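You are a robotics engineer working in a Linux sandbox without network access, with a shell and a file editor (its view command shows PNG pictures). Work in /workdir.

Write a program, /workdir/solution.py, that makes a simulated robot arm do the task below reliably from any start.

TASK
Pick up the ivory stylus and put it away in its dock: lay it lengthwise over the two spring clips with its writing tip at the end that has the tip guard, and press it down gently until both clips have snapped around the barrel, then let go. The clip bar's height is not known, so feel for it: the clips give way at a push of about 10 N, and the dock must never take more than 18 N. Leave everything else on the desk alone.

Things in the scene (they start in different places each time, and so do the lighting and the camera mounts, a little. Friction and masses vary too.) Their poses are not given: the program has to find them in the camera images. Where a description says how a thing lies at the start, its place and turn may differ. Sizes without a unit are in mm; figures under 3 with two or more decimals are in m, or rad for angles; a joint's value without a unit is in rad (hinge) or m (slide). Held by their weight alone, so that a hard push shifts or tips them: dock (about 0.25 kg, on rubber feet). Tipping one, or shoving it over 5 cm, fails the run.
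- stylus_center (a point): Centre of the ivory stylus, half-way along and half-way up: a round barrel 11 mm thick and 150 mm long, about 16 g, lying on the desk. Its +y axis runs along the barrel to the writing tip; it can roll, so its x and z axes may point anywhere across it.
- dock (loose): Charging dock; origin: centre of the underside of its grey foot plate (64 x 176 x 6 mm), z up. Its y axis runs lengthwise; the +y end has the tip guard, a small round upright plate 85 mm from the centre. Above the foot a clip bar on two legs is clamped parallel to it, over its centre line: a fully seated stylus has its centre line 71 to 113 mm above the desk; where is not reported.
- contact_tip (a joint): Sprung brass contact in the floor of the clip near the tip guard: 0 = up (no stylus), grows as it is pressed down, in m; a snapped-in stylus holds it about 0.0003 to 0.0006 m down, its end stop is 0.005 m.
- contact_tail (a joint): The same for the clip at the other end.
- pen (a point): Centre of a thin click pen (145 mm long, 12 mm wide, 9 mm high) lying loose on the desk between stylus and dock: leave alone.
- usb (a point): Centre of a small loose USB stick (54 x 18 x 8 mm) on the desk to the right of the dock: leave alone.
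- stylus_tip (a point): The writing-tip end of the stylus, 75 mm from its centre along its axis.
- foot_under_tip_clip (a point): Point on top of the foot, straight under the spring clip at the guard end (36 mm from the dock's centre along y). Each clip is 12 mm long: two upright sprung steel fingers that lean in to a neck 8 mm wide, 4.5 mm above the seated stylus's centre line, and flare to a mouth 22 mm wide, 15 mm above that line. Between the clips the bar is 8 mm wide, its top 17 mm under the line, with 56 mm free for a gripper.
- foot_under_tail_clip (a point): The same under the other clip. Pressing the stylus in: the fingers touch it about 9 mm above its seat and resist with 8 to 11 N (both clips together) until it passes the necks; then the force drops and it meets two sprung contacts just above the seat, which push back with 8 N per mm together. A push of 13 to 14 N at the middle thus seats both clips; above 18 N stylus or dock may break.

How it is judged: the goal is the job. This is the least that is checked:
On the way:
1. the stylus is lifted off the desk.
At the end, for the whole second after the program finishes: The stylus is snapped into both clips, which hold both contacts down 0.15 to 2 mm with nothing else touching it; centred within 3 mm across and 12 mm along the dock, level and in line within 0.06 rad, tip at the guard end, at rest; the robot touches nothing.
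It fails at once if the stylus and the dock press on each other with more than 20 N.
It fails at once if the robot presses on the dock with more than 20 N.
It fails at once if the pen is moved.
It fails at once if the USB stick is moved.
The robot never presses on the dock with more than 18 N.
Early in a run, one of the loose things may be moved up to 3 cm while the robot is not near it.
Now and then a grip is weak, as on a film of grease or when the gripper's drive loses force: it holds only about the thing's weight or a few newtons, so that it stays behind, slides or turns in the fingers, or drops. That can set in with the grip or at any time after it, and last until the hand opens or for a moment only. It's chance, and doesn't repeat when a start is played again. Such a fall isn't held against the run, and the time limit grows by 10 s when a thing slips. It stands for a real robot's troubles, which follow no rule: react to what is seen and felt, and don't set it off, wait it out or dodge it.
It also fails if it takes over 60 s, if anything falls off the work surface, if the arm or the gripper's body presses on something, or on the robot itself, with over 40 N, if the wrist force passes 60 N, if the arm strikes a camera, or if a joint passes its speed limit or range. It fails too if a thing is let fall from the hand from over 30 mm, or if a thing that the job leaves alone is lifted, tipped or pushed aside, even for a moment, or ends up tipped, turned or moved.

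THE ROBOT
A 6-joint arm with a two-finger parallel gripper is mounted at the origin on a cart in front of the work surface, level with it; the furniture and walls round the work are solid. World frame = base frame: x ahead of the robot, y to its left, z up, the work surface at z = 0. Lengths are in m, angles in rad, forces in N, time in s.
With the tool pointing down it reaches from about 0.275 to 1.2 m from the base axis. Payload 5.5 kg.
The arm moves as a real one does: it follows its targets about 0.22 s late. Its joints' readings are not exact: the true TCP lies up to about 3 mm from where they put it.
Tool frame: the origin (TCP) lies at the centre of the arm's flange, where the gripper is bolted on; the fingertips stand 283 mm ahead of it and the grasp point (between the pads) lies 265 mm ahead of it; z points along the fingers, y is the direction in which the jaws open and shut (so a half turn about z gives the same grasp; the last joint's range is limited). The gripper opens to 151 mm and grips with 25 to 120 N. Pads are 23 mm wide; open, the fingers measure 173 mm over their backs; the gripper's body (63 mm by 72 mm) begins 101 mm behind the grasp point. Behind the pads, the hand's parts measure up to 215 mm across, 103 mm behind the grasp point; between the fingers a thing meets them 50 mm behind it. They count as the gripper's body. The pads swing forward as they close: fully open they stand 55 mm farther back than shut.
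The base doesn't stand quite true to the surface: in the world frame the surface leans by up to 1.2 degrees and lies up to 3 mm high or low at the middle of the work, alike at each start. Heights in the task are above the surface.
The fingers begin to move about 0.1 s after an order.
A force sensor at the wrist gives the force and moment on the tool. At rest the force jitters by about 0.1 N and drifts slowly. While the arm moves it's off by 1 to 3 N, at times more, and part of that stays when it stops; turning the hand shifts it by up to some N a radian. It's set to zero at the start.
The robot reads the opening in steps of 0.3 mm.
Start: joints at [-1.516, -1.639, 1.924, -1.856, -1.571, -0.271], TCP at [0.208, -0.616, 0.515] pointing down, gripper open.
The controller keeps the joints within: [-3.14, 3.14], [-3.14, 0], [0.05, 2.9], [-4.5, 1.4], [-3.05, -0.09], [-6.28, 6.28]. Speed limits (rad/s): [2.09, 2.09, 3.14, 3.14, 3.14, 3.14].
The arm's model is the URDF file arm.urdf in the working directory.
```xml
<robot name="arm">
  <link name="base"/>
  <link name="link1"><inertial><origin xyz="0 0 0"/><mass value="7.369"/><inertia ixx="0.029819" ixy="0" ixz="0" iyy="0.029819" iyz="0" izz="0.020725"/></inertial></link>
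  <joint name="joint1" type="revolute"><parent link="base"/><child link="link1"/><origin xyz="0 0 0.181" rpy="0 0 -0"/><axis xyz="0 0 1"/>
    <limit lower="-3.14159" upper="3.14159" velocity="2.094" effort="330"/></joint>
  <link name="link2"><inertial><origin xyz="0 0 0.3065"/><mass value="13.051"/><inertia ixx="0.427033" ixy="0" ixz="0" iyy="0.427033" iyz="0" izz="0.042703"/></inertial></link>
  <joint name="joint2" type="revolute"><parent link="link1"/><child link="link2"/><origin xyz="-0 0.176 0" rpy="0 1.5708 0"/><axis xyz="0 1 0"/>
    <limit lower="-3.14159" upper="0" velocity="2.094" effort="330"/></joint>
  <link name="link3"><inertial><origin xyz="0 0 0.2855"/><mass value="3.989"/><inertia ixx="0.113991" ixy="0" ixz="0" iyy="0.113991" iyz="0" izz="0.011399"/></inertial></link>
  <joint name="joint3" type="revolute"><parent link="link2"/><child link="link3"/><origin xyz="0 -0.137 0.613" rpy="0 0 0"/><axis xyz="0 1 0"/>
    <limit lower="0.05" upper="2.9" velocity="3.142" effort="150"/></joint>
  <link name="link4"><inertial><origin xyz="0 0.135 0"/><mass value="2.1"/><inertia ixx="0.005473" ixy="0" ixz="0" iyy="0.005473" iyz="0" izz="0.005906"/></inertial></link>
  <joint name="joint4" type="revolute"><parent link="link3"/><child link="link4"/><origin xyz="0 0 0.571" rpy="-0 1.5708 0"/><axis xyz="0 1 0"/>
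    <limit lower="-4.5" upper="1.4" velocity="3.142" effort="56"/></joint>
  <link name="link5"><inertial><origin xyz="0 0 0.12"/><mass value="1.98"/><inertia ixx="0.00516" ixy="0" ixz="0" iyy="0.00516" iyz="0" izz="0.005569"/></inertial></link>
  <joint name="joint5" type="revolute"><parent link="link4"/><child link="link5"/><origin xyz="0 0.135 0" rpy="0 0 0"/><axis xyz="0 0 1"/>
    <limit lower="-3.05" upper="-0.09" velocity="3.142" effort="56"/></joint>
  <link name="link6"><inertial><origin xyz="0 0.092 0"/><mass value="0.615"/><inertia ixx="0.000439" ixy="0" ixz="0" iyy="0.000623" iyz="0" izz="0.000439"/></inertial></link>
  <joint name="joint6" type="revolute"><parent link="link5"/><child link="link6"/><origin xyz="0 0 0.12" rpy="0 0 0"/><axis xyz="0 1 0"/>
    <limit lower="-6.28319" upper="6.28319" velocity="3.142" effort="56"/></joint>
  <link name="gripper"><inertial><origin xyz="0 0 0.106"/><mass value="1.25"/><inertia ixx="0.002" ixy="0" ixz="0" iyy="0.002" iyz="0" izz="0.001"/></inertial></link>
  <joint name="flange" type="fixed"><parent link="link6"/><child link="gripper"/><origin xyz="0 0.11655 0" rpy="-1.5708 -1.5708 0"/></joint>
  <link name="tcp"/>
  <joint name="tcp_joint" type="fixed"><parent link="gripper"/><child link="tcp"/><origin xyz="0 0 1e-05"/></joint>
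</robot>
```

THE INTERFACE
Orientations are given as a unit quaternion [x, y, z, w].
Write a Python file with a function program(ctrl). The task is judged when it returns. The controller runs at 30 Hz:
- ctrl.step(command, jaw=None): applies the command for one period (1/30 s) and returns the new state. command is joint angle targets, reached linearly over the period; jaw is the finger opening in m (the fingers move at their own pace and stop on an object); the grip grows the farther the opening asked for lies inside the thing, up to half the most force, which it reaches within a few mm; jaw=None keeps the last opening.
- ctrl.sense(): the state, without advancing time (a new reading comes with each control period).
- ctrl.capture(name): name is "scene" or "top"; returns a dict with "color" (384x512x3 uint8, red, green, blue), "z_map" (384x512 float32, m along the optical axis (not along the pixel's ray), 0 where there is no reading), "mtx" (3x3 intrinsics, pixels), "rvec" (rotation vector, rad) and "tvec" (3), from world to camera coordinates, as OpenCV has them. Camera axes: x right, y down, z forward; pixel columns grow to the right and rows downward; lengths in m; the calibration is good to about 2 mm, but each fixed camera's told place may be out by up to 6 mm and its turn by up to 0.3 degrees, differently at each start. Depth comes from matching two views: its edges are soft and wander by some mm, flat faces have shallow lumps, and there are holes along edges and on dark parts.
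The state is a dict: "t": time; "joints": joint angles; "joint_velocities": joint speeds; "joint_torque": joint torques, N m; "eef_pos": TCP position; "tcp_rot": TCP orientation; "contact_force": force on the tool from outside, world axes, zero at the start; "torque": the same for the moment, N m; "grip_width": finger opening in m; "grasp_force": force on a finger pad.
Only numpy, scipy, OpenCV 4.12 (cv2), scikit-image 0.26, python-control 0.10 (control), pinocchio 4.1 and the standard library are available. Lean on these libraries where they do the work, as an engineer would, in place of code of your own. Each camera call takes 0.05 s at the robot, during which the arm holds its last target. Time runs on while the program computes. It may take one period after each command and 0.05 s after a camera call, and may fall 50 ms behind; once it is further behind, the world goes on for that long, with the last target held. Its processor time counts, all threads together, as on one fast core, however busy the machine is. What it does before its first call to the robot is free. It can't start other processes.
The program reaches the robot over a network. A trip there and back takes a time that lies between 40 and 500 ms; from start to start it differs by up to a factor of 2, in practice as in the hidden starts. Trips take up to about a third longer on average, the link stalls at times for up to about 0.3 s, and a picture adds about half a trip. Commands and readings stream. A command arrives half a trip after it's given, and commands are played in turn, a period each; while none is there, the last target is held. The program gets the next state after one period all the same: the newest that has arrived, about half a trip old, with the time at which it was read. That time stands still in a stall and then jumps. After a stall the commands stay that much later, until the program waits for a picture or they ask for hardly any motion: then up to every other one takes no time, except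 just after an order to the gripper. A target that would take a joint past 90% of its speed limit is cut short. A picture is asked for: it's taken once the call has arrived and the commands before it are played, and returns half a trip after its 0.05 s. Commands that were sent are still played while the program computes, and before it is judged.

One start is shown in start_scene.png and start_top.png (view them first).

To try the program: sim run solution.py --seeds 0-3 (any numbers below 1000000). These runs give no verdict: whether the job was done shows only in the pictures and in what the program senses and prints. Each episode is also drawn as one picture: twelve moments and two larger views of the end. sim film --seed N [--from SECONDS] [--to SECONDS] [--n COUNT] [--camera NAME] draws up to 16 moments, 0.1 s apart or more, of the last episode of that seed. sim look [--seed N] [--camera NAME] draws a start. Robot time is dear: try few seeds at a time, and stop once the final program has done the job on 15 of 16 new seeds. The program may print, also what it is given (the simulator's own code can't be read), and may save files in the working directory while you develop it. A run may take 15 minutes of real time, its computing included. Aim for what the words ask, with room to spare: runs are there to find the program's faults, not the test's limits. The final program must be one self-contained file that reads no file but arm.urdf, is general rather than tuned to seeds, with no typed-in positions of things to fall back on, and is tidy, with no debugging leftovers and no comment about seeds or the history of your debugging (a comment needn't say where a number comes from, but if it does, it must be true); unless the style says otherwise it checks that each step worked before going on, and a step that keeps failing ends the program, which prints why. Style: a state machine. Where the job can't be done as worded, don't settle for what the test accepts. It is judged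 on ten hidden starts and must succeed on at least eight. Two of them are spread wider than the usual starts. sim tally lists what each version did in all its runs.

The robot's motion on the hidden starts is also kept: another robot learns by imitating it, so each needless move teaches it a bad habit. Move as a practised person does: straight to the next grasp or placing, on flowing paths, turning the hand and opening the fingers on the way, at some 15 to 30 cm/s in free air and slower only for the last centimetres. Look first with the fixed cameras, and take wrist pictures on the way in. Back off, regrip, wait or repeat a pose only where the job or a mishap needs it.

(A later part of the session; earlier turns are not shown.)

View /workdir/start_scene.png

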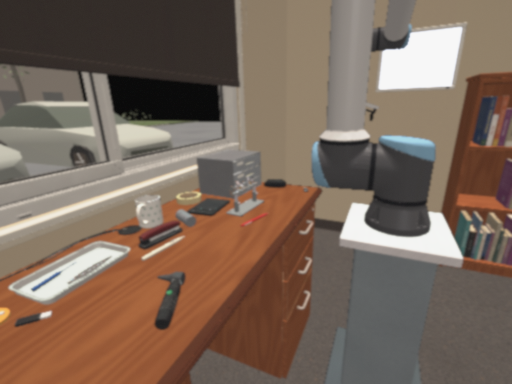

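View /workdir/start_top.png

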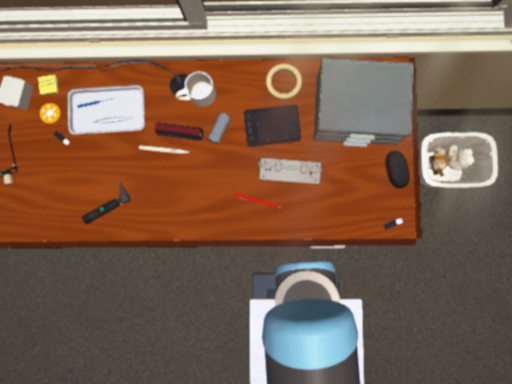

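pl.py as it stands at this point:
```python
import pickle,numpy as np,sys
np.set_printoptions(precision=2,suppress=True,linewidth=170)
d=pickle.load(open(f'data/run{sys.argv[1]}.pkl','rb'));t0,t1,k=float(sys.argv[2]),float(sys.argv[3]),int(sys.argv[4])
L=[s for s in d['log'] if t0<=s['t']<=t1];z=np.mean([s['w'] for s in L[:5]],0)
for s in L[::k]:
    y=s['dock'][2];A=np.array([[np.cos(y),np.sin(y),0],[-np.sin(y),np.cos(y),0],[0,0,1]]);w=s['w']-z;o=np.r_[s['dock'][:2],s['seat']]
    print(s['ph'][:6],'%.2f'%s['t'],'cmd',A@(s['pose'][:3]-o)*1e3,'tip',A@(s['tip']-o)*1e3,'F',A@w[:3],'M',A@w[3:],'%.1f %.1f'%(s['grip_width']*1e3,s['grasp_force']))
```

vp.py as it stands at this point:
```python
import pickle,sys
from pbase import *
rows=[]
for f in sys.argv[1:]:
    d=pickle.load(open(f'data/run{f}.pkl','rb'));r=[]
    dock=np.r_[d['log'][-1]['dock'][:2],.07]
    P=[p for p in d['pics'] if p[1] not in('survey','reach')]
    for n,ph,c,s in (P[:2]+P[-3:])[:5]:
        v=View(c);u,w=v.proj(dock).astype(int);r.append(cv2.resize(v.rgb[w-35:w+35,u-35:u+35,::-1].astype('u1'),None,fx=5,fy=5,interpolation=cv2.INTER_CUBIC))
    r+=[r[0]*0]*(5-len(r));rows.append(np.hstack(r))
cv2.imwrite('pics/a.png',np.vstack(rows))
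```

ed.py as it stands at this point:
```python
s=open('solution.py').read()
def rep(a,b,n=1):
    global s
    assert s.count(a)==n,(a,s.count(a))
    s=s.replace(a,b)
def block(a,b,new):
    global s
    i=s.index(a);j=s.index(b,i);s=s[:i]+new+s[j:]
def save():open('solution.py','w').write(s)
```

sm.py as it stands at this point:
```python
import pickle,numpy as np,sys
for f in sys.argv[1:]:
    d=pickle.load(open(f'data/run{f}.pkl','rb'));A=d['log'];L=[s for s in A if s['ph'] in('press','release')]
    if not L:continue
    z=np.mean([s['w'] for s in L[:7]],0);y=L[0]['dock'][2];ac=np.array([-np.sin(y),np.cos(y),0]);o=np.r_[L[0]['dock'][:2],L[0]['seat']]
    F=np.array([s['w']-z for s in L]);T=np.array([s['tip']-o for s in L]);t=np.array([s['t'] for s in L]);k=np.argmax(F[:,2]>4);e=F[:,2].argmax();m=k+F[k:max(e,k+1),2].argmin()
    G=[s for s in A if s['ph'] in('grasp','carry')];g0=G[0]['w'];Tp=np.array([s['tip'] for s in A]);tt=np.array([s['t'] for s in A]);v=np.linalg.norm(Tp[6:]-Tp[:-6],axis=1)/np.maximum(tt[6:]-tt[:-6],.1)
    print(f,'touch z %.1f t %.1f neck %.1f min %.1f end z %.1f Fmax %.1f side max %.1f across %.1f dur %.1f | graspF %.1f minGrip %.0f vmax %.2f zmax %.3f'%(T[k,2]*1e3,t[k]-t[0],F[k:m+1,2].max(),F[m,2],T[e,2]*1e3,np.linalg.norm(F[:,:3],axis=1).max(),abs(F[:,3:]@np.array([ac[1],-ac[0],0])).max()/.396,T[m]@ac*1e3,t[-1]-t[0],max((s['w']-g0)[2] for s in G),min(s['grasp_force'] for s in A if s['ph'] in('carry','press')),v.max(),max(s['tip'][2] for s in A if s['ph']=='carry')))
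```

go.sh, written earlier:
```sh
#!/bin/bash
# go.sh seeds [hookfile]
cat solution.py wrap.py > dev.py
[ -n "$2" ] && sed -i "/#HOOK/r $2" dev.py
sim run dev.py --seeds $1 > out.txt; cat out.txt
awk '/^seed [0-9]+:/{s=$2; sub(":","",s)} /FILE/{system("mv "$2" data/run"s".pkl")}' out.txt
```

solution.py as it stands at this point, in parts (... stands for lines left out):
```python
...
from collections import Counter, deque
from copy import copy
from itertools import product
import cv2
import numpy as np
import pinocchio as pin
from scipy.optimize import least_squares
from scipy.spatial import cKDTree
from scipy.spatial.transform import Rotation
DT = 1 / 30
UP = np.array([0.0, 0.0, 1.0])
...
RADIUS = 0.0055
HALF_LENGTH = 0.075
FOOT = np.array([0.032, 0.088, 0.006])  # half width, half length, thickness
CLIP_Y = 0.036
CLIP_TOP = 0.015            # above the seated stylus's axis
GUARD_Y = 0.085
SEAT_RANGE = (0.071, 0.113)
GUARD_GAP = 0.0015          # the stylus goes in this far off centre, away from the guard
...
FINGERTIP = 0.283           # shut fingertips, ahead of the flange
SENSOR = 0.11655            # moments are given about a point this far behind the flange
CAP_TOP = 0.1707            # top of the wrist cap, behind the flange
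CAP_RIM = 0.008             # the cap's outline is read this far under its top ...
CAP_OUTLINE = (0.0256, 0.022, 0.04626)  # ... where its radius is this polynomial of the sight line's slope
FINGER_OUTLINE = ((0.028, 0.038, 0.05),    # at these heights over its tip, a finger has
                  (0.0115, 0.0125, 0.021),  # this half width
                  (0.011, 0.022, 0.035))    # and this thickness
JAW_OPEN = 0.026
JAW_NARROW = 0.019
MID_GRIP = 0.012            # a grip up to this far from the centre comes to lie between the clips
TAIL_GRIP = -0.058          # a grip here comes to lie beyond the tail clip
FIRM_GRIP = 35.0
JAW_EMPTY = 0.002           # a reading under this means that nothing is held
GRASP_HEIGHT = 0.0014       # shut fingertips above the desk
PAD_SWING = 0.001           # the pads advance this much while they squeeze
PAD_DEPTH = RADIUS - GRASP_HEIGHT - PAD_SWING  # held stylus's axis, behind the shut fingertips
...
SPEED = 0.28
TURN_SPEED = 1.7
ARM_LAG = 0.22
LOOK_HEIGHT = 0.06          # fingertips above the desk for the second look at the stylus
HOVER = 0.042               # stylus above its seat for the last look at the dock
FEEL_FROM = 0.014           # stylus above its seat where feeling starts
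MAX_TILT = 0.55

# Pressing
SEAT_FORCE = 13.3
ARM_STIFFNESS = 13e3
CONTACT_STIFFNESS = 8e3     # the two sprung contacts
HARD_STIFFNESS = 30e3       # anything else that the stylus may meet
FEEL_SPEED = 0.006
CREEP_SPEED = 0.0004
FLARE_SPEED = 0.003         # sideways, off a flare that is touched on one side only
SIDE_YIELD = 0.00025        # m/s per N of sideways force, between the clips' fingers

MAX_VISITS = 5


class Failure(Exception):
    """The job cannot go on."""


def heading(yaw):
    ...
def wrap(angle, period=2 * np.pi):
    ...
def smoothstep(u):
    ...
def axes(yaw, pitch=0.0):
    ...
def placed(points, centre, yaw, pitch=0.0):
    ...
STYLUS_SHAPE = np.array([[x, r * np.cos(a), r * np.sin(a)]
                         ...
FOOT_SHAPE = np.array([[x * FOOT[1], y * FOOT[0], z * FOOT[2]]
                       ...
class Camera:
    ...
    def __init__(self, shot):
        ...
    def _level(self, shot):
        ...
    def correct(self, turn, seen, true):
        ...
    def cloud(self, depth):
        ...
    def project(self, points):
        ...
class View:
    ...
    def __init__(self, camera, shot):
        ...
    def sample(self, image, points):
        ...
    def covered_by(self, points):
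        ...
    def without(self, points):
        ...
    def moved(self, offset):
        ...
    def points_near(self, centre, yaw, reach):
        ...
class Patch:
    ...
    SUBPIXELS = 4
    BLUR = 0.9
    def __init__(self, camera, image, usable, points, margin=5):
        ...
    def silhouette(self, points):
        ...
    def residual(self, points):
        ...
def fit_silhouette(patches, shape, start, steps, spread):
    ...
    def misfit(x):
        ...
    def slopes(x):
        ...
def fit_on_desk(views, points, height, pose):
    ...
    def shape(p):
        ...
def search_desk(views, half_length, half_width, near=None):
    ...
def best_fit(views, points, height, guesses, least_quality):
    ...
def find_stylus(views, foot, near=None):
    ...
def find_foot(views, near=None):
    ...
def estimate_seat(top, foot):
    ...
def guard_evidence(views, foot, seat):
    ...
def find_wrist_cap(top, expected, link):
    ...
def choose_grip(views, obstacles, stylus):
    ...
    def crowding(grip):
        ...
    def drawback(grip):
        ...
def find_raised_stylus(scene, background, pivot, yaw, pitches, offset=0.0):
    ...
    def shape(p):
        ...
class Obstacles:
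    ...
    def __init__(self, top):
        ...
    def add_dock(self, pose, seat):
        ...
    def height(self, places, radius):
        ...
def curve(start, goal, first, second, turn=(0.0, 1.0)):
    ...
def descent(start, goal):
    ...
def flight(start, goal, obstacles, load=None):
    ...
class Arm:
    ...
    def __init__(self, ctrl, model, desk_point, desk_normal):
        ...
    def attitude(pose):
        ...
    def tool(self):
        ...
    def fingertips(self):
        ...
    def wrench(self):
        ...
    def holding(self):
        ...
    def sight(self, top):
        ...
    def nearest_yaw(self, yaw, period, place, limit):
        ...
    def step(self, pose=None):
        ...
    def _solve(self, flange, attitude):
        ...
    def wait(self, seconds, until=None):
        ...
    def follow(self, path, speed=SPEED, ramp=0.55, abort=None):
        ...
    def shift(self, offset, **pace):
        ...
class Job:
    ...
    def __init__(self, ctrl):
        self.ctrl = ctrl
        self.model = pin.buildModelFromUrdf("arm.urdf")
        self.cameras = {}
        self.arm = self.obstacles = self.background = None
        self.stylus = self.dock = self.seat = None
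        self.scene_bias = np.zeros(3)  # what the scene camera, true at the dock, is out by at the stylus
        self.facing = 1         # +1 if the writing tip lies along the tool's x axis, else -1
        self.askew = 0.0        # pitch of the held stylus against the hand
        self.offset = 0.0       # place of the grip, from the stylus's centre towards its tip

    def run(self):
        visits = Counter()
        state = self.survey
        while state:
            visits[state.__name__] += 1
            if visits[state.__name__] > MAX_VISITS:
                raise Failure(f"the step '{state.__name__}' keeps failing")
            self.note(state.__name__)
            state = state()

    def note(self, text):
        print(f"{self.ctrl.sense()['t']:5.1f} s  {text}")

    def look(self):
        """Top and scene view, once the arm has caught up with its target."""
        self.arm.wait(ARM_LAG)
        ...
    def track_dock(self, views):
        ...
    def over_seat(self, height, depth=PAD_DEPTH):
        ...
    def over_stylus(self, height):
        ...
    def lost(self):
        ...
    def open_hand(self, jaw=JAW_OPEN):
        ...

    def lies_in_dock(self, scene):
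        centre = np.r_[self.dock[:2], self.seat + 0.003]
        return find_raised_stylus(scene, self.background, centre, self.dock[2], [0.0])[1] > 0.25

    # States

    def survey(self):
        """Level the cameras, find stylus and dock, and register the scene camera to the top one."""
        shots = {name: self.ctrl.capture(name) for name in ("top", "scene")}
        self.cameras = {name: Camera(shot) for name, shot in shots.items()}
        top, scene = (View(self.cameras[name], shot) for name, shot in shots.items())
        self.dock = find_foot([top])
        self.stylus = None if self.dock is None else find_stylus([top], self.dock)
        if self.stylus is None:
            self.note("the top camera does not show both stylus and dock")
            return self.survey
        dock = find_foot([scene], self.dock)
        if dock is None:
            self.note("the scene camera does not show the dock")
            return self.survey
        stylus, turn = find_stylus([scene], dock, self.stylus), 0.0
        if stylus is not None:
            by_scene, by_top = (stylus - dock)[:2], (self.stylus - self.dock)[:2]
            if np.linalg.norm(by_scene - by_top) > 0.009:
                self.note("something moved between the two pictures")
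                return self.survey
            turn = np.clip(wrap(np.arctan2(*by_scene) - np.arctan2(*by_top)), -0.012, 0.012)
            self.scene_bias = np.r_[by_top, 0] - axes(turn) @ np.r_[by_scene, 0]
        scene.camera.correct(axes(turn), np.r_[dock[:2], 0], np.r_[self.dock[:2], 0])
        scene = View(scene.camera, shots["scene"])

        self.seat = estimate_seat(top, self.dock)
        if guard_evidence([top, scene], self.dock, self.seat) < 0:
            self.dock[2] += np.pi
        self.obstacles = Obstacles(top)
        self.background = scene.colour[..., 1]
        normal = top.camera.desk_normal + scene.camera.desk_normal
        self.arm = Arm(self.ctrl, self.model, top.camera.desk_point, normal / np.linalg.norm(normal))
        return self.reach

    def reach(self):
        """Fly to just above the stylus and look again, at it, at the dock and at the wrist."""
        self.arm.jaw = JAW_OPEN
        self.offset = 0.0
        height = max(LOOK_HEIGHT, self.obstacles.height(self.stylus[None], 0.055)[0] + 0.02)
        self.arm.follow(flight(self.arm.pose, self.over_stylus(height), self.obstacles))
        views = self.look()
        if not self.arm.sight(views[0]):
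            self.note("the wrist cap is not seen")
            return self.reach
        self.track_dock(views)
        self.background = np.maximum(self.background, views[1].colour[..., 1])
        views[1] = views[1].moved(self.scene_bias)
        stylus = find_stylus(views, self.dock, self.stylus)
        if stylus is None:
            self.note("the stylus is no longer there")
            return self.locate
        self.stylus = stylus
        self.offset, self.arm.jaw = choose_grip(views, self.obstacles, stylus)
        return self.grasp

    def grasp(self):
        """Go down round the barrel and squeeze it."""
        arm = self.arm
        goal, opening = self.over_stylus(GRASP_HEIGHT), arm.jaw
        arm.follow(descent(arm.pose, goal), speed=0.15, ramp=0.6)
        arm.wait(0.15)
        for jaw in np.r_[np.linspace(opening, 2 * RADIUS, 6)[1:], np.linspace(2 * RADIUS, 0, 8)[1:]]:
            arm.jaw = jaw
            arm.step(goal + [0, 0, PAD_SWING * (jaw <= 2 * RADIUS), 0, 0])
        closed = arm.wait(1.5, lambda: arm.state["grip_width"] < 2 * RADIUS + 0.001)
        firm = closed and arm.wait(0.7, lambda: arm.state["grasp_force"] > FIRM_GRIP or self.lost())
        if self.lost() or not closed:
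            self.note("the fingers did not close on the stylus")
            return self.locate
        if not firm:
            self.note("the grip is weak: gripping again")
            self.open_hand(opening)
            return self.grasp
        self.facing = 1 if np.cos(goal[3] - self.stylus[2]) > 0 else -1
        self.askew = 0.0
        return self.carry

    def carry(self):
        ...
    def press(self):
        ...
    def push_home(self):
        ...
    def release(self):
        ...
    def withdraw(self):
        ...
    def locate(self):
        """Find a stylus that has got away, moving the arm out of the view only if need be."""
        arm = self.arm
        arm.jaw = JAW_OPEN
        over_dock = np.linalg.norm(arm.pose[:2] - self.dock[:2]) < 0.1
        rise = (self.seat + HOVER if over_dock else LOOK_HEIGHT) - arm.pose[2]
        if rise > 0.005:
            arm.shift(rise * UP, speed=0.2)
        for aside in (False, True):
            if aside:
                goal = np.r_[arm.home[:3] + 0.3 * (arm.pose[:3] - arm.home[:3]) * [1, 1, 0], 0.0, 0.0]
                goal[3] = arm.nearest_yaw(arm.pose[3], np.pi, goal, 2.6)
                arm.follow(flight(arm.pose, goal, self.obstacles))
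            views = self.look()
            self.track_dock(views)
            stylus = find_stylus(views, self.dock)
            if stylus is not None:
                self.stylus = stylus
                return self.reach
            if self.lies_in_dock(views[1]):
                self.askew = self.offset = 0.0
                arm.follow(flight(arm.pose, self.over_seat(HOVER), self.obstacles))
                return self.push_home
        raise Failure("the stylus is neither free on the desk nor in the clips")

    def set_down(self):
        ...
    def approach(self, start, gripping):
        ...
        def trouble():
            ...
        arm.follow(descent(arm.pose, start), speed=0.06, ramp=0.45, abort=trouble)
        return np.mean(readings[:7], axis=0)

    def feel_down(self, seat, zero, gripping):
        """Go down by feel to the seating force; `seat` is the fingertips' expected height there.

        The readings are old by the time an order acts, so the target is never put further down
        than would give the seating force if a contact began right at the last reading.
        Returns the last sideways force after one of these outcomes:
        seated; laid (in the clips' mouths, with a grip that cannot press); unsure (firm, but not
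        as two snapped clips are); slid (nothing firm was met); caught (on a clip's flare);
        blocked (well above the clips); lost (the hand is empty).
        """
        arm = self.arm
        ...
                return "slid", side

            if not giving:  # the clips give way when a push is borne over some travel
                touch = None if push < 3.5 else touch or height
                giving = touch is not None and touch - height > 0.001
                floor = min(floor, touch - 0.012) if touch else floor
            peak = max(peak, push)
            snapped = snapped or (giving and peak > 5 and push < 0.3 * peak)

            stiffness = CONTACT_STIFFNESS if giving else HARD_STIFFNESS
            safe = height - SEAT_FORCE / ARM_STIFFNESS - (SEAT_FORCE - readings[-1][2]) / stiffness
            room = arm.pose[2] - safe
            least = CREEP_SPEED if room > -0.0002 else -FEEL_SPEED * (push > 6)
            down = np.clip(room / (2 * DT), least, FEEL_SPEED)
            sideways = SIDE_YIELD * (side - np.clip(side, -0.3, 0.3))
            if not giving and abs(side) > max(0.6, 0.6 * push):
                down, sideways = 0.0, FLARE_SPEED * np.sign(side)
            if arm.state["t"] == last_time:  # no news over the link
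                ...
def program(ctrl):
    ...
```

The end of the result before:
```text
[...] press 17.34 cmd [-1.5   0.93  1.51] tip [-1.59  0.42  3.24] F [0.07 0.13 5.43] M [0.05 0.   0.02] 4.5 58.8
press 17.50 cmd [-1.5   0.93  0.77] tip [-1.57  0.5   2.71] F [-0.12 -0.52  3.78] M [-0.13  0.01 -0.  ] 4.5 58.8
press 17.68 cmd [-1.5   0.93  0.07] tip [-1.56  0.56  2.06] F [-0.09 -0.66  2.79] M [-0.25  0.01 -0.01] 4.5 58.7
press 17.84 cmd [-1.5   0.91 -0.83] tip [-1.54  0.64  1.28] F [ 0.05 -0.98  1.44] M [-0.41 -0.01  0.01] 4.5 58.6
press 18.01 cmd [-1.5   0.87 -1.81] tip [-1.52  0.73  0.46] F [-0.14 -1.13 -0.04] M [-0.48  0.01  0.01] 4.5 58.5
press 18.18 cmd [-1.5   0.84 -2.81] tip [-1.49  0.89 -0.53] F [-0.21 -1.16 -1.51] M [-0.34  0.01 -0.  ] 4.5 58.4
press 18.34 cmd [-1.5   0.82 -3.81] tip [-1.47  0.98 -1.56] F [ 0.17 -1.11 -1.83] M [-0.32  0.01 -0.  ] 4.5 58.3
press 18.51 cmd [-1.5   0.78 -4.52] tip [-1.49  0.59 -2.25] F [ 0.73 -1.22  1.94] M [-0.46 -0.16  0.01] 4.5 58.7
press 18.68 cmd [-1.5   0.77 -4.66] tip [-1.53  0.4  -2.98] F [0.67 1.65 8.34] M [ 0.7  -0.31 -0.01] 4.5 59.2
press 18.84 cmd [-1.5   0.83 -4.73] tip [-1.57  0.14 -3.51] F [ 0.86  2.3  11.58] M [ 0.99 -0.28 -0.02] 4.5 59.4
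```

```bash
cd /workdir; python pl.py 14 11.8 24.5 6 | sed -n 8,64p; python pl.py 14 7.2 8.6 3; python vp.py 14 12 11
```

View /workdir/pics/a.png

```text
press 13.28 cmd [-0.9   0.1  10.96] tip [-0.9   0.05 12.09] F [0.04 1.03 2.79] M [0.37 0.3  0.11] 4.5 56.7
press 13.48 cmd [-0.9   0.13 10.1 ] tip [-0.96 -0.08 11.3 ] F [0.43 0.87 3.34] M [0.29 0.14 0.09] 4.5 56.8
press 13.68 cmd [-0.9   0.15  9.66] tip [-0.98 -0.03 10.79] F [0.3  0.66 3.67] M [0.26 0.15 0.06] 4.5 56.9
press 13.88 cmd [-0.9   0.17  9.04] tip [-0.98  0.   10.21] F [0.12 0.66 3.71] M [0.23 0.17 0.04] 4.5 56.9
press 14.08 cmd [-0.9   0.18  7.84] tip [-0.99  0.03  9.64] F [0.29 0.33 3.33] M [0.2  0.2  0.06] 4.5 56.8
press 14.28 cmd [-0.9   0.19  6.79] tip [-0.98  0.06  8.78] F [0.22 0.44 2.44] M [0.17 0.32 0.04] 4.5 56.7
press 14.48 cmd [-0.9  0.2  5.6] tip [-0.95  0.14  7.63] F [-0.02  0.13  1.2 ] M [0.1  0.55 0.02] 4.5 56.6
press 14.68 cmd [-0.9  0.2  4.4] tip [-0.91  0.21  6.44] F [-0.21 -0.05 -0.24] M [0.05 0.77 0.  ] 4.5 56.4
press 14.88 cmd [-0.9  0.2  3.2] tip [-0.91  0.25  5.23] F [-0.37  0.54  0.56] M [0.23 0.74 0.02] 4.5 56.4
press 15.08 cmd [-0.9   0.24  2.44] tip [-1.    0.11  4.25] F [0.16 1.47 5.49] M [0.61 0.09 0.12] 4.5 56.8
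press 15.28 cmd [-0.9   0.31  1.68] tip [-1.09  0.07  3.28] F [0.01 2.1  6.83] M [0.84 0.11 0.16] 4.5 57.0
press 15.48 cmd [-0.9   0.4   1.06] tip [-1.16  0.04  2.62] F [-0.26  1.89  7.64] M [0.75 0.07 0.12] 4.5 57.2
press 15.68 cmd [-0.9   0.48  0.44] tip [-1.19  0.04  1.95] F [-0.6   1.67  7.82] M [0.58 0.05 0.09] 4.5 57.3
press 15.88 cmd [-0.9   0.54 -0.14] tip [-1.24  0.08  1.39] F [-0.57  1.26  7.89] M [0.51 0.13 0.07] 4.5 57.4
press 16.07 cmd [-0.9   0.58 -0.71] tip [-1.28  0.11  0.8 ] F [-0.91  1.18  8.05] M [0.45 0.22 0.05] 4.5 57.4
press 16.28 cmd [-0.9   0.62 -1.26] tip [-1.32  0.13  0.22] F [-1.38  0.84  8.18] M [0.38 0.3  0.04] 4.5 57.6
press 16.48 cmd [-0.9   0.66 -1.78] tip [-1.36  0.14 -0.31] F [-1.46  0.77  8.36] M [0.32 0.14 0.03] 4.5 57.6
press 16.68 cmd [-0.9   0.68 -2.27] tip [-1.34  0.16 -0.83] F [-1.52  0.69  8.73] M [0.28 0.16 0.01] 4.5 57.7
push_h 16.88 cmd [-0.9   0.69 -2.48] tip [-1.38  0.14 -1.29] F [-1.49  0.92 10.35] M [ 0.4  -0.01  0.04] 4.5 57.8
push_h 17.08 cmd [-0.9   0.69 -2.48] tip [-1.36  0.24 -1.74] F [-0.16 -0.42  0.7 ] M [-0.09  0.64 -0.02] 12.1 0.0
push_h 17.28 cmd [-0.9   0.69  0.26] tip [-0.9   0.69 -2.45] F [ 0.07 -0.31  0.38] M [-0.    0.62  0.  ] 26.0 0.0
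push_h 17.48 cmd [-0.95  0.65 18.36] tip [-0.84  0.77 -1.96] F [-0.09  0.04 -0.11] M [-0.01  0.65 -0.02] 26.0 0.0
push_h 17.68 cmd [-1.15  0.4  23.24] tip [-0.82  0.8   6.28] F [ 0.4  -0.17  0.01] M [ 0.01  0.65 -0.01] 26.0 0.0
push_h 17.88 cmd [-1.37  0.15 23.55] tip [-1.37  0.47 18.59] F [-0.29  0.66  0.47] M [-0.01  0.57  0.01] 26.0 0.0
push_h 18.08 cmd [-1.5  0.  23.5] tip [-1.23  0.59 22.13] F [ 0.4  -0.52  0.2 ] M [-0.    0.16 -0.01] 26.0 0.0
push_h 18.28 cmd [-1.5  0.  23.5] tip [-1.22  0.27 23.13] F [0.44 0.19 0.11] M [ 0.01 -0.01 -0.02] 26.0 0.0
push_h 18.48 cmd [-1.5  0.  23.5] tip [-1.4   0.05 23.43] F [-0.17 -0.23 -0.17] M [ 0.01 -0.01 -0.01] 26.0 0.0
push_h 18.68 cmd [-1.5  0.  23.5] tip [-1.48  0.01 23.49] F [ 0.02 -0.38  0.2 ] M [-0.01  0.01 -0.  ] 2.4 0.0
push_h 18.88 cmd [-1.5   0.   22.75] tip [-1.5  0.  23.5] F [-0.16 -0.06  0.31] M [ 0. -0.  0.] 0.0 0.0
push_h 19.08 cmd [-1.5   0.   18.76] tip [-1.51 -0.02 23.36] F [-0.08 -0.11  0.06] M [ 0.01 -0.02 -0.01] 0.0 0.0
push_h 19.28 cmd [-1.5  0.  17.5] tip [-1.52 -0.03 21.32] F [-0.34  0.03  0.28] M [0.01 0.02 0.  ] 0.0 0.0
push_h 19.48 cmd [-1.5   0.   17.45] tip [-1.48  0.02 18.54] F [-0.09 -0.11  0.11] M [ 0.01  0.   -0.01] 0.0 0.0
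push_h 19.68 cmd [-1.5  0.  16.4] tip [-1.49  0.01 17.68] F [ 0.1  -0.1   0.16] M [0.01 0.01 0.01] 0.0 0.0
push_h 19.88 cmd [-1.5   0.   15.83] tip [-1.5  -0.01 17.03] F [ 0.02 -0.29  0.38] M [ 0.    0.   -0.01] -0.0 0.0
push_h 20.08 cmd [-1.5   0.   15.07] tip [-1.5   0.   16.31] F [ 0.14 -0.19  0.36] M [-0.   -0.01 -0.01] 0.0 0.0
push_h 20.28 cmd [-1.5   0.   14.39] tip [-1.5  -0.   15.61] F [ 0.1  -0.12  0.34] M [ 0.02  0.01 -0.01] 0.0 0.0
push_h 20.48 cmd [-1.5   0.   13.67] tip [-1.5  -0.   14.91] F [ 0.07 -0.05  0.17] M [ 0.02  0.01 -0.02] -0.0 0.0
push_h 20.68 cmd [-1.5   0.   12.98] tip [-1.5 -0.  14.2] F [-0.03 -0.19  0.34] M [ 0.01 -0.02 -0.01] 0.0 0.0
push_h 20.88 cmd [-1.5   0.   12.27] tip [-1.5  -0.   13.49] F [ 0.08 -0.11  0.31] M [ 0.01  0.01 -0.  ] 0.0 0.0
push_h 21.08 cmd [-1.5   0.   11.57] tip [-1.5  -0.   12.79] F [-0.   -0.06  0.33] M [ 0.01  0.   -0.  ] -0.0 0.0
push_h 21.28 cmd [-1.5   0.   10.86] tip [-1.5  -0.   12.08] F [0.05 0.15 0.23] M [ 0.01  0.02 -0.01] 0.0 0.0
push_h 21.48 cmd [-1.5   0.   10.16] tip [-1.5   0.   11.38] F [-0.04  0.04  0.15] M [ 0.    0.   -0.01] -0.0 0.0
push_h 21.68 cmd [-1.5   0.    9.46] tip [-1.5  -0.   10.68] F [-0.13 -0.15 -0.03] M [-0.  0. -0.] -0.0 0.0
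push_h 21.88 cmd [-1.5   0.    8.75] tip [-1.5  -0.    9.97] F [-0.16 -0.06  0.37] M [ 0.01 -0.02 -0.01] -0.0 0.0
push_h 22.08 cmd [-1.5   0.    8.05] tip [-1.5   0.    9.27] F [-0.02  0.02  0.03] M [ 0.   -0.02 -0.03] -0.0 0.0
push_h 22.28 cmd [-1.5   0.    7.34] tip [-1.5  -0.    8.57] F [-0.06  0.07  0.35] M [ 0.   -0.01 -0.  ] 0.0 0.0
push_h 22.48 cmd [-1.5   0.    6.64] tip [-1.5   0.    7.89] F [ 0.29 -0.04  0.26] M [0.01 0.01 0.01] 0.0 0.0
push_h 22.68 cmd [-1.5   0.    5.93] tip [-1.5  -0.    7.16] F [ 0.09 -0.39  0.47] M [ 0.01 -0.   -0.  ] -0.0 0.0
push_h 22.88 cmd [-1.5   0.    5.23] tip [-1.5  -0.    6.46] F [0.01 0.03 0.29] M [0.01 0.01 0.  ] 0.0 0.0
push_h 23.08 cmd [-1.5   0.    4.52] tip [-1.5  -0.    5.75] F [ 0.16 -0.15  0.33] M [ 0.01 -0.   -0.01] -0.0 0.0
push_h 23.28 cmd [-1.5   0.    3.98] tip [-1.56 -0.15  5.21] F [0.9  0.28 4.06] M [ 0.15 -0.37  0.01] 0.0 1.9
push_h 23.48 cmd [-1.5   0.    3.67] tip [-1.66 -0.39  4.8 ] F [1.57 0.29 7.08] M [ 0.05 -0.65 -0.02] 0.0 3.3
push_h 23.68 cmd [-1.5  0.   3.4] tip [-1.71 -0.53  4.51] F [ 1.79 -0.1   8.52] M [ 0.04 -0.83  0.  ] 0.0 4.2
push_h 23.88 cmd [-1.5  0.   3.2] tip [-1.74 -0.62  4.28] F [ 2.38  0.13 10.37] M [ 0.06 -1.   -0.01] 0.0 4.9
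push_h 24.08 cmd [-1.5   0.    2.93] tip [-1.79 -0.7   4.12] F [ 2.27 -0.05 11.22] M [ 0.03 -0.93 -0.01] 0.0 5.4
push_h 24.28 cmd [-1.5   0.    2.77] tip [-1.82 -0.76  3.99] F [ 2.45 -0.   11.86] M [ 0.03 -1.06  0.01] 0.0 5.8
withdr 24.48 cmd [-1.5   0.    2.85] tip [-1.87 -0.83  3.81] F [ 2.65 -0.1  12.8 ] M [ 0.03 -1.02 -0.01] 0.0 6.3
grasp 7.21 cmd [ 343.87 -116.11  -94.71] tip [ 344.3  -116.04  -77.8 ] F [-0.   -0.37  0.02] M [-0.01  0.   -0.01] 26.0 0.0
grasp 7.31 cmd [ 343.87 -116.11  -94.73] tip [ 344.02 -115.98  -85.77] F [0.14 0.08 0.08] M [ 0.   -0.02 -0.  ] 26.0 0.0
grasp 7.41 cmd [ 343.87 -116.11  -94.73] tip [ 343.9  -115.96  -90.61] F [-0.38 -0.25  0.22] M [ 0.    0.02 -0.02] 26.0 0.0
grasp 7.51 cmd [ 343.87 -116.11  -94.73] tip [ 343.87 -116.    -92.99] F [-0.05 -0.02  0.32] M [-0.    0.02  0.01] 26.0 0.0
grasp 7.61 cmd [ 343.87 -116.11  -93.73] tip [ 343.86 -116.05  -94.01] F [ 0.09 -0.07  0.29] M [ 0.    0.03 -0.  ] 26.0 0.0
grasp 7.71 cmd [ 343.87 -116.11  -93.73] tip [ 343.87 -116.08  -94.43] F [-0.29 -0.25  0.12] M [-0.01  0.03  0.  ] 17.9 0.0
grasp 7.81 cmd [ 343.87 -116.11  -93.73] tip [ 343.87 -116.1   -94.24] F [0.26 0.39 2.43] M [ 0.19  0.18 -0.08] 10.0 8.8
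grasp 7.91 cmd [ 343.87 -116.11  -93.73] tip [ 343.94 -116.33  -93.77] F [0.35 0.7  4.97] M [ 0.3   0.38 -0.1 ] 6.0 40.4
carry 8.01 cmd [ 343.86 -116.11  -93.03] tip [ 343.98 -116.47  -93.52] F [ 0.64 -0.45  3.64] M [-0.14  0.18  0.04] 4.5 56.6
carry 8.11 cmd [ 343.66 -116.04  -87.86] tip [ 343.96 -116.44  -93.51] F [ 0.33 -0.61  2.91] M [-0.18  0.15  0.03] 4.5 56.6
carry 8.21 cmd [ 341.53 -115.32  -74.2 ] tip [ 343.92 -116.34  -93.46] F [-0.16 -0.32  0.76] M [-0.08  0.07  0.02] 4.5 56.4
carry 8.31 cmd [ 333.43 -112.6   -53.41] tip [ 343.76 -116.    -92.46] F [-0.24 -0.09 -0.17] M [-0.01 -0.03  0.01] 4.5 56.4
carry 8.41 cmd [ 318.09 -107.44  -32.13] tip [ 343.26 -115.69  -87.64] F [ 0.04  0.21 -0.9 ] M [-0.02 -0.11  0.01] 4.5 56.4
carry 8.51 cmd [ 301.73 -101.94  -16.8 ] tip [ 340.81 -114.92  -76.64] F [ 0.5  -0.66 -1.04] M [-0.05 -0.2   0.03] 4.5 56.4
```

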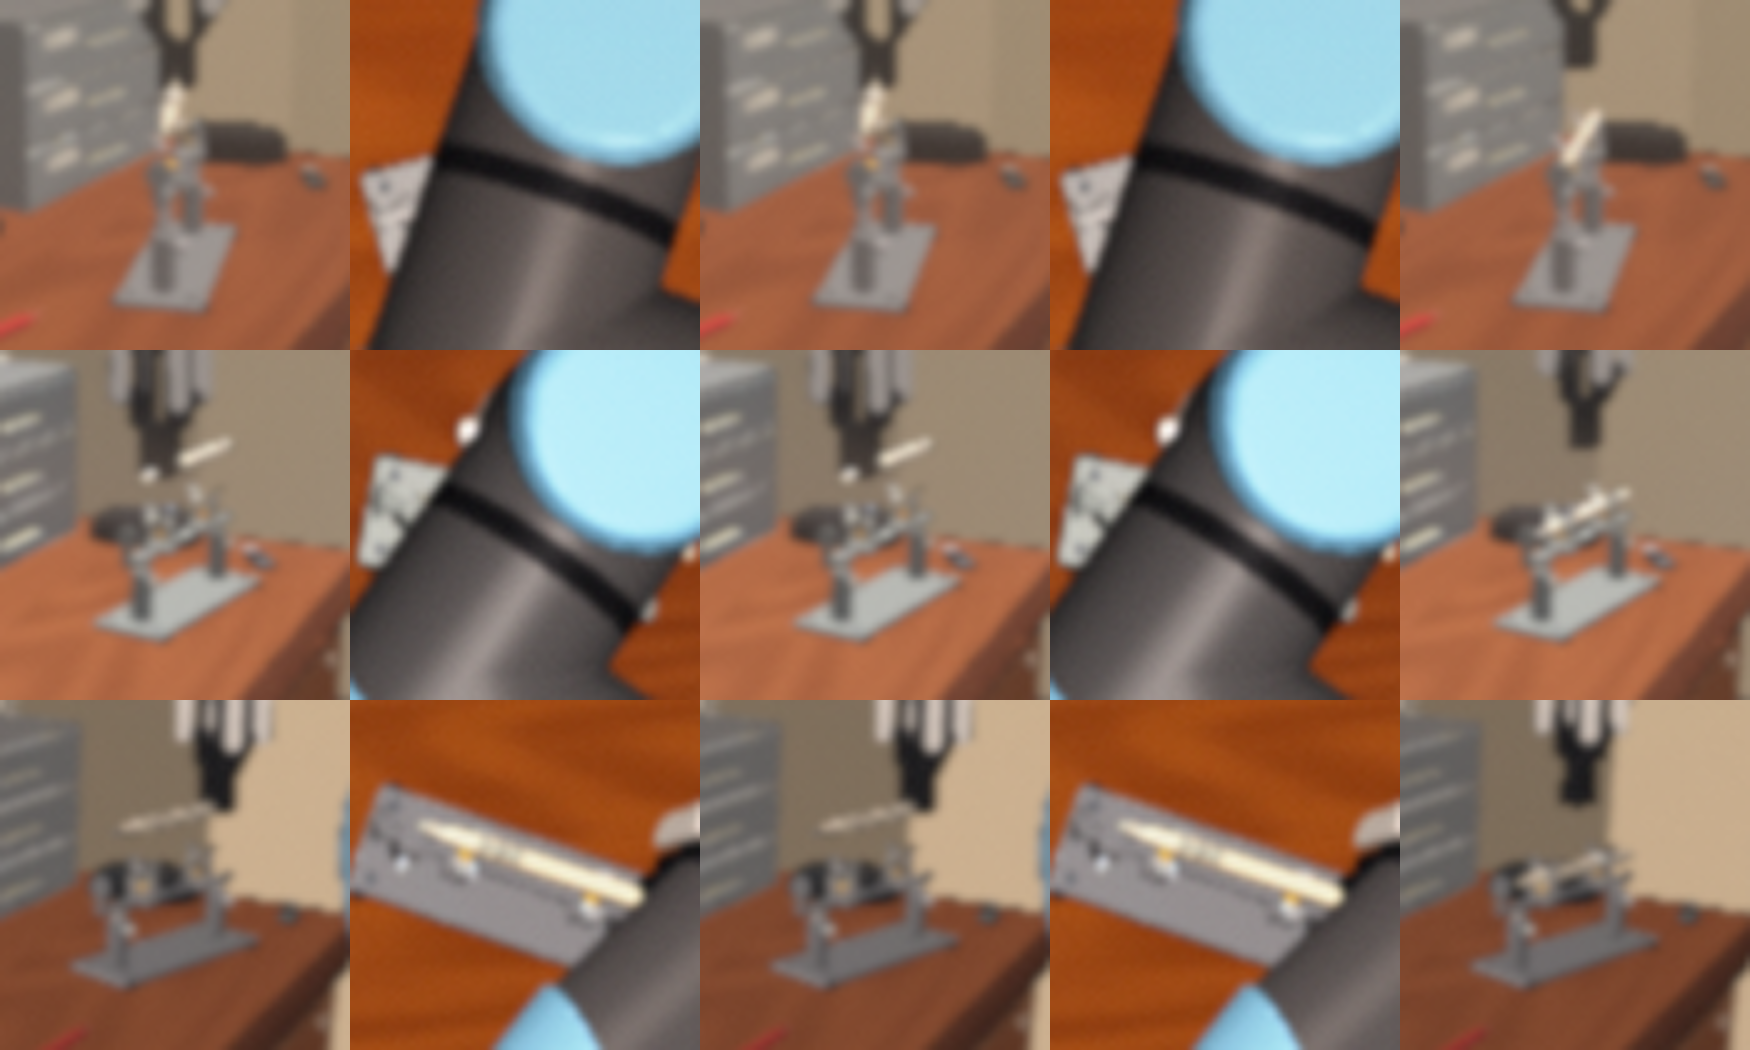

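```bash
cd /workdir; python - <<'E'
from ed import *
rep('''            stiffness = CONTACT_STIFFNESS if giving else HARD_STIFFNESS
            safe = height - SEAT_FORCE / ARM_STIFFNESS - (SEAT_FORCE - readings[-1][2]) / stiffness
''','''            travel = touch - height if touch else 0.0
            if gripping and push > PROBE_FORCE - 1.3 and travel < 0.0004 and abs(side) > 1.5:
                return "caught", side

            goal = min(PROBE_FORCE + 5e3 * travel, SEAT_FORCE)
            stiffness = CONTACT_STIFFNESS if giving else HARD_STIFFNESS
            safe = height - goal / ARM_STIFFNESS - (goal - readings[-1][2]) / stiffness
''')
rep('''push < 0.3 * peak)

            travel''','''push < 0.3 * peak)
            travel''')
rep("SEAT_FORCE = 13.3\n","SEAT_FORCE = 13.3\nPROBE_FORCE = 10.8          # the most that is asked of a contact that has not given way\n")
rep("than would give the seating force if a contact","than would give the force allowed if a contact")
rep("self.seat + 0.003]\n","self.seat + 0.004]\n")
block("    def survey","    def reach",'''    def survey(self):
        """Level the cameras, find dock and stylus, and register the scene camera to the top one."""
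        shots = {name: self.ctrl.capture(name) for name in ("top", "scene")}
        self.cameras = {name: Camera(shot) for name, shot in shots.items()}
        top, scene = (View(self.cameras[name], shot) for name, shot in shots.items())
        self.dock = find_foot([top])
        self.stylus = None if self.dock is None else find_stylus([top], self.dock)
        if self.stylus is None:
            self.note("the top camera does not show both dock and stylus")
            return self.survey
        dock = find_foot([scene], self.dock)
        if dock is None:
            self.note("the scene camera does not show the dock")
            return self.survey
        stylus, turn = find_stylus([scene], dock, self.stylus), 0.0
        by_top = (self.stylus - self.dock)[:2]
        by_scene = None if stylus is None else (stylus - dock)[:2]
        if by_scene is not None and np.linalg.norm(by_scene - by_top) < 0.009:
            turn = np.clip(wrap(np.arctan2(*by_scene) - np.arctan2(*by_top)), -0.012, 0.012)
            self.scene_bias = np.r_[by_top, 0] - axes(turn) @ np.r_[by_scene, 0]
        elif self.visits["survey"] == 1:
            self.note("the cameras disagree: something may have moved between the pictures")
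            return self.survey
        scene.camera.correct(axes(turn), np.r_[dock[:2], 0], np.r_[self.dock[:2], 0])
        scene = View(scene.camera, shots["scene"])

        self.seat = estimate_seat(top, self.dock)
        if guard_evidence([top, scene], self.dock, self.seat) < 0:
            self.dock[2] += np.pi
        self.obstacles = Obstacles(top)
        self.background = scene.colour[..., 1]
        normal = top.camera.desk_normal + scene.camera.desk_normal
        self.arm = Arm(self.ctrl, self.model, top.camera.desk_point, normal / np.linalg.norm(normal))
        return self.reach

''')
block("    def run(self)","    def note",'''    def run(self):
        state = self.survey
        while state:
            name = state.__name__
            self.visits[name] += 1
            if self.visits[name] > MAX_VISITS:
                raise Failure(f"the step '{name}' keeps failing")
            self.note(name)
            state = state()

''')
rep('''        self.cameras = {}
''','''        self.visits = Counter()
        self.cameras = {}
''')
rep('''        self.facing = 1  ''','''        self.missed = False     # whether the last look from above the stylus did not show it
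        self.facing = 1  ''')
rep('''        if stylus is None:
            self.note("the stylus is no longer there")
            return self.locate
        self.stylus = stylus
        self.offset, self.arm.jaw = choose_grip(views, self.obstacles, stylus)
''','''        missed_before, self.missed = self.missed, stylus is None
        if self.missed and not missed_before:  # missed twice, it is there but hidden by the arm
            self.note("the stylus is not seen where it was")
            return self.locate
        if not self.missed:
            moved, self.stylus = np.linalg.norm((stylus - self.stylus)[:2]), stylus
            if self.visits["locate"] and moved > 0.005:
                self.note("the stylus may still be rolling")
                return self.reach
        self.offset, self.arm.jaw = choose_grip(views, self.obstacles, self.stylus)
''')
rep("stylus = find_stylus(views, self.dock)\n","stylus = find_stylus([views[0], views[1].moved(self.scene_bias)], self.dock)\n")
rep("MAX_VISITS = 5","MAX_VISITS = 6")
save()
E
for m in "side-0.0025 15" "tilt-0.7 16" "side0.004 17"; do set -- $m; echo $1 > mode.txt; echo "== $1"; ./go.sh $2 h2.txt | grep -v -e FILE -e drawn -e sight; python sm.py $2; done; sim tally | tail -2
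```

```text
== side-0.0025
seed 15: ran (21.15 s, 0.41 s of it while the program computed)
  peaks (forces smoothed over 0.04 s; joint_speed as a share of its limit): {'wrist_N': 13.66, 'joint_speed': 0.39}
  printed:
      0.0 s  survey
      0.7 s  reach
            grip (0.0, 0.026)
      5.8 s  grasp
      7.6 s  carry
            raised -0.008 q0.73
     11.4 s  press
     18.4 s  press: seated
     18.4 s  release
     18.7 s  withdraw
            raised -0.008 q0.84
     19.8 s  the stylus is seated in its dock
1 run
15 touch z 4.6 t 3.6 neck 7.5 min -2.6 end z -7.2 Fmax 14.2 side max 3.3 across -0.6 dur 7.2 | graspF 7.5 minGrip 56 vmax 0.28 zmax 0.151
== tilt-0.7
seed 16: ran (34.53 s, 0.97 s of it while the program computed)
  peaks (forces smoothed over 0.04 s; joint_speed as a share of its limit): {'wrist_N': 14.11, 'joint_speed': 0.33}
  printed:
      0.0 s  survey
      0.9 s  reach
            grip (0.0, 0.026)
      5.8 s  grasp
      8.5 s  carry
     12.1 s  the dock has moved
            raised -0.758 q0.53
     12.1 s  the stylus has turned -0.76 rad in the fingers
     12.1 s  set_down
     17.0 s  locate
     18.4 s  reach
            grip (0.0, 0.026)
     20.6 s  grasp
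     22.2 s  carry
            raised -0.003 q0.68
     25.4 s  press
     31.8 s  press: seated
     31.8 s  release
     32.1 s  withdraw
            raised 0.001 q0.88
     33.1 s  the stylus is seated in its dock
1 run
16 touch z 5.3 t 3.3 neck 9.2 min -1.9 end z -4.9 Fmax 14.6 side max 2.6 across 0.2 dur 6.6 | graspF 12.1 minGrip 54 vmax 0.28 zmax 0.152
== side0.004
seed 17: ran (19.62 s, 0.68 s of it while the program computed)
  peaks (forces smoothed over 0.04 s; joint_speed as a share of its limit): {'wrist_N': 13.59, 'joint_speed': 0.43}
  printed:
      0.0 s  survey
      0.8 s  reach
      5.5 s  the dock has moved
            grip (0.0, 0.026)
      5.6 s  grasp
      7.2 s  carry
            raised -0.009 q0.64
      9.8 s  press
     16.8 s  press: seated
     16.8 s  release
     17.1 s  withdraw
            raised -0.006 q0.54
     18.2 s  the stylus is seated in its dock
1 run
17 touch z 7.9 t 2.9 neck 9.0 min -1.8 end z -4.2 Fmax 14.2 side max 3.8 across 1.0 dur 7.3 | graspF 9.1 minGrip 53 vmax 0.28 zmax 0.132
version 9, dev.py: 3 runs, on seeds 15-17; peak wrist force 14 N, highest fall 6 mm, largest shift of a thing to be left alone 0 mm
The program as it stands hasn't run.
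```

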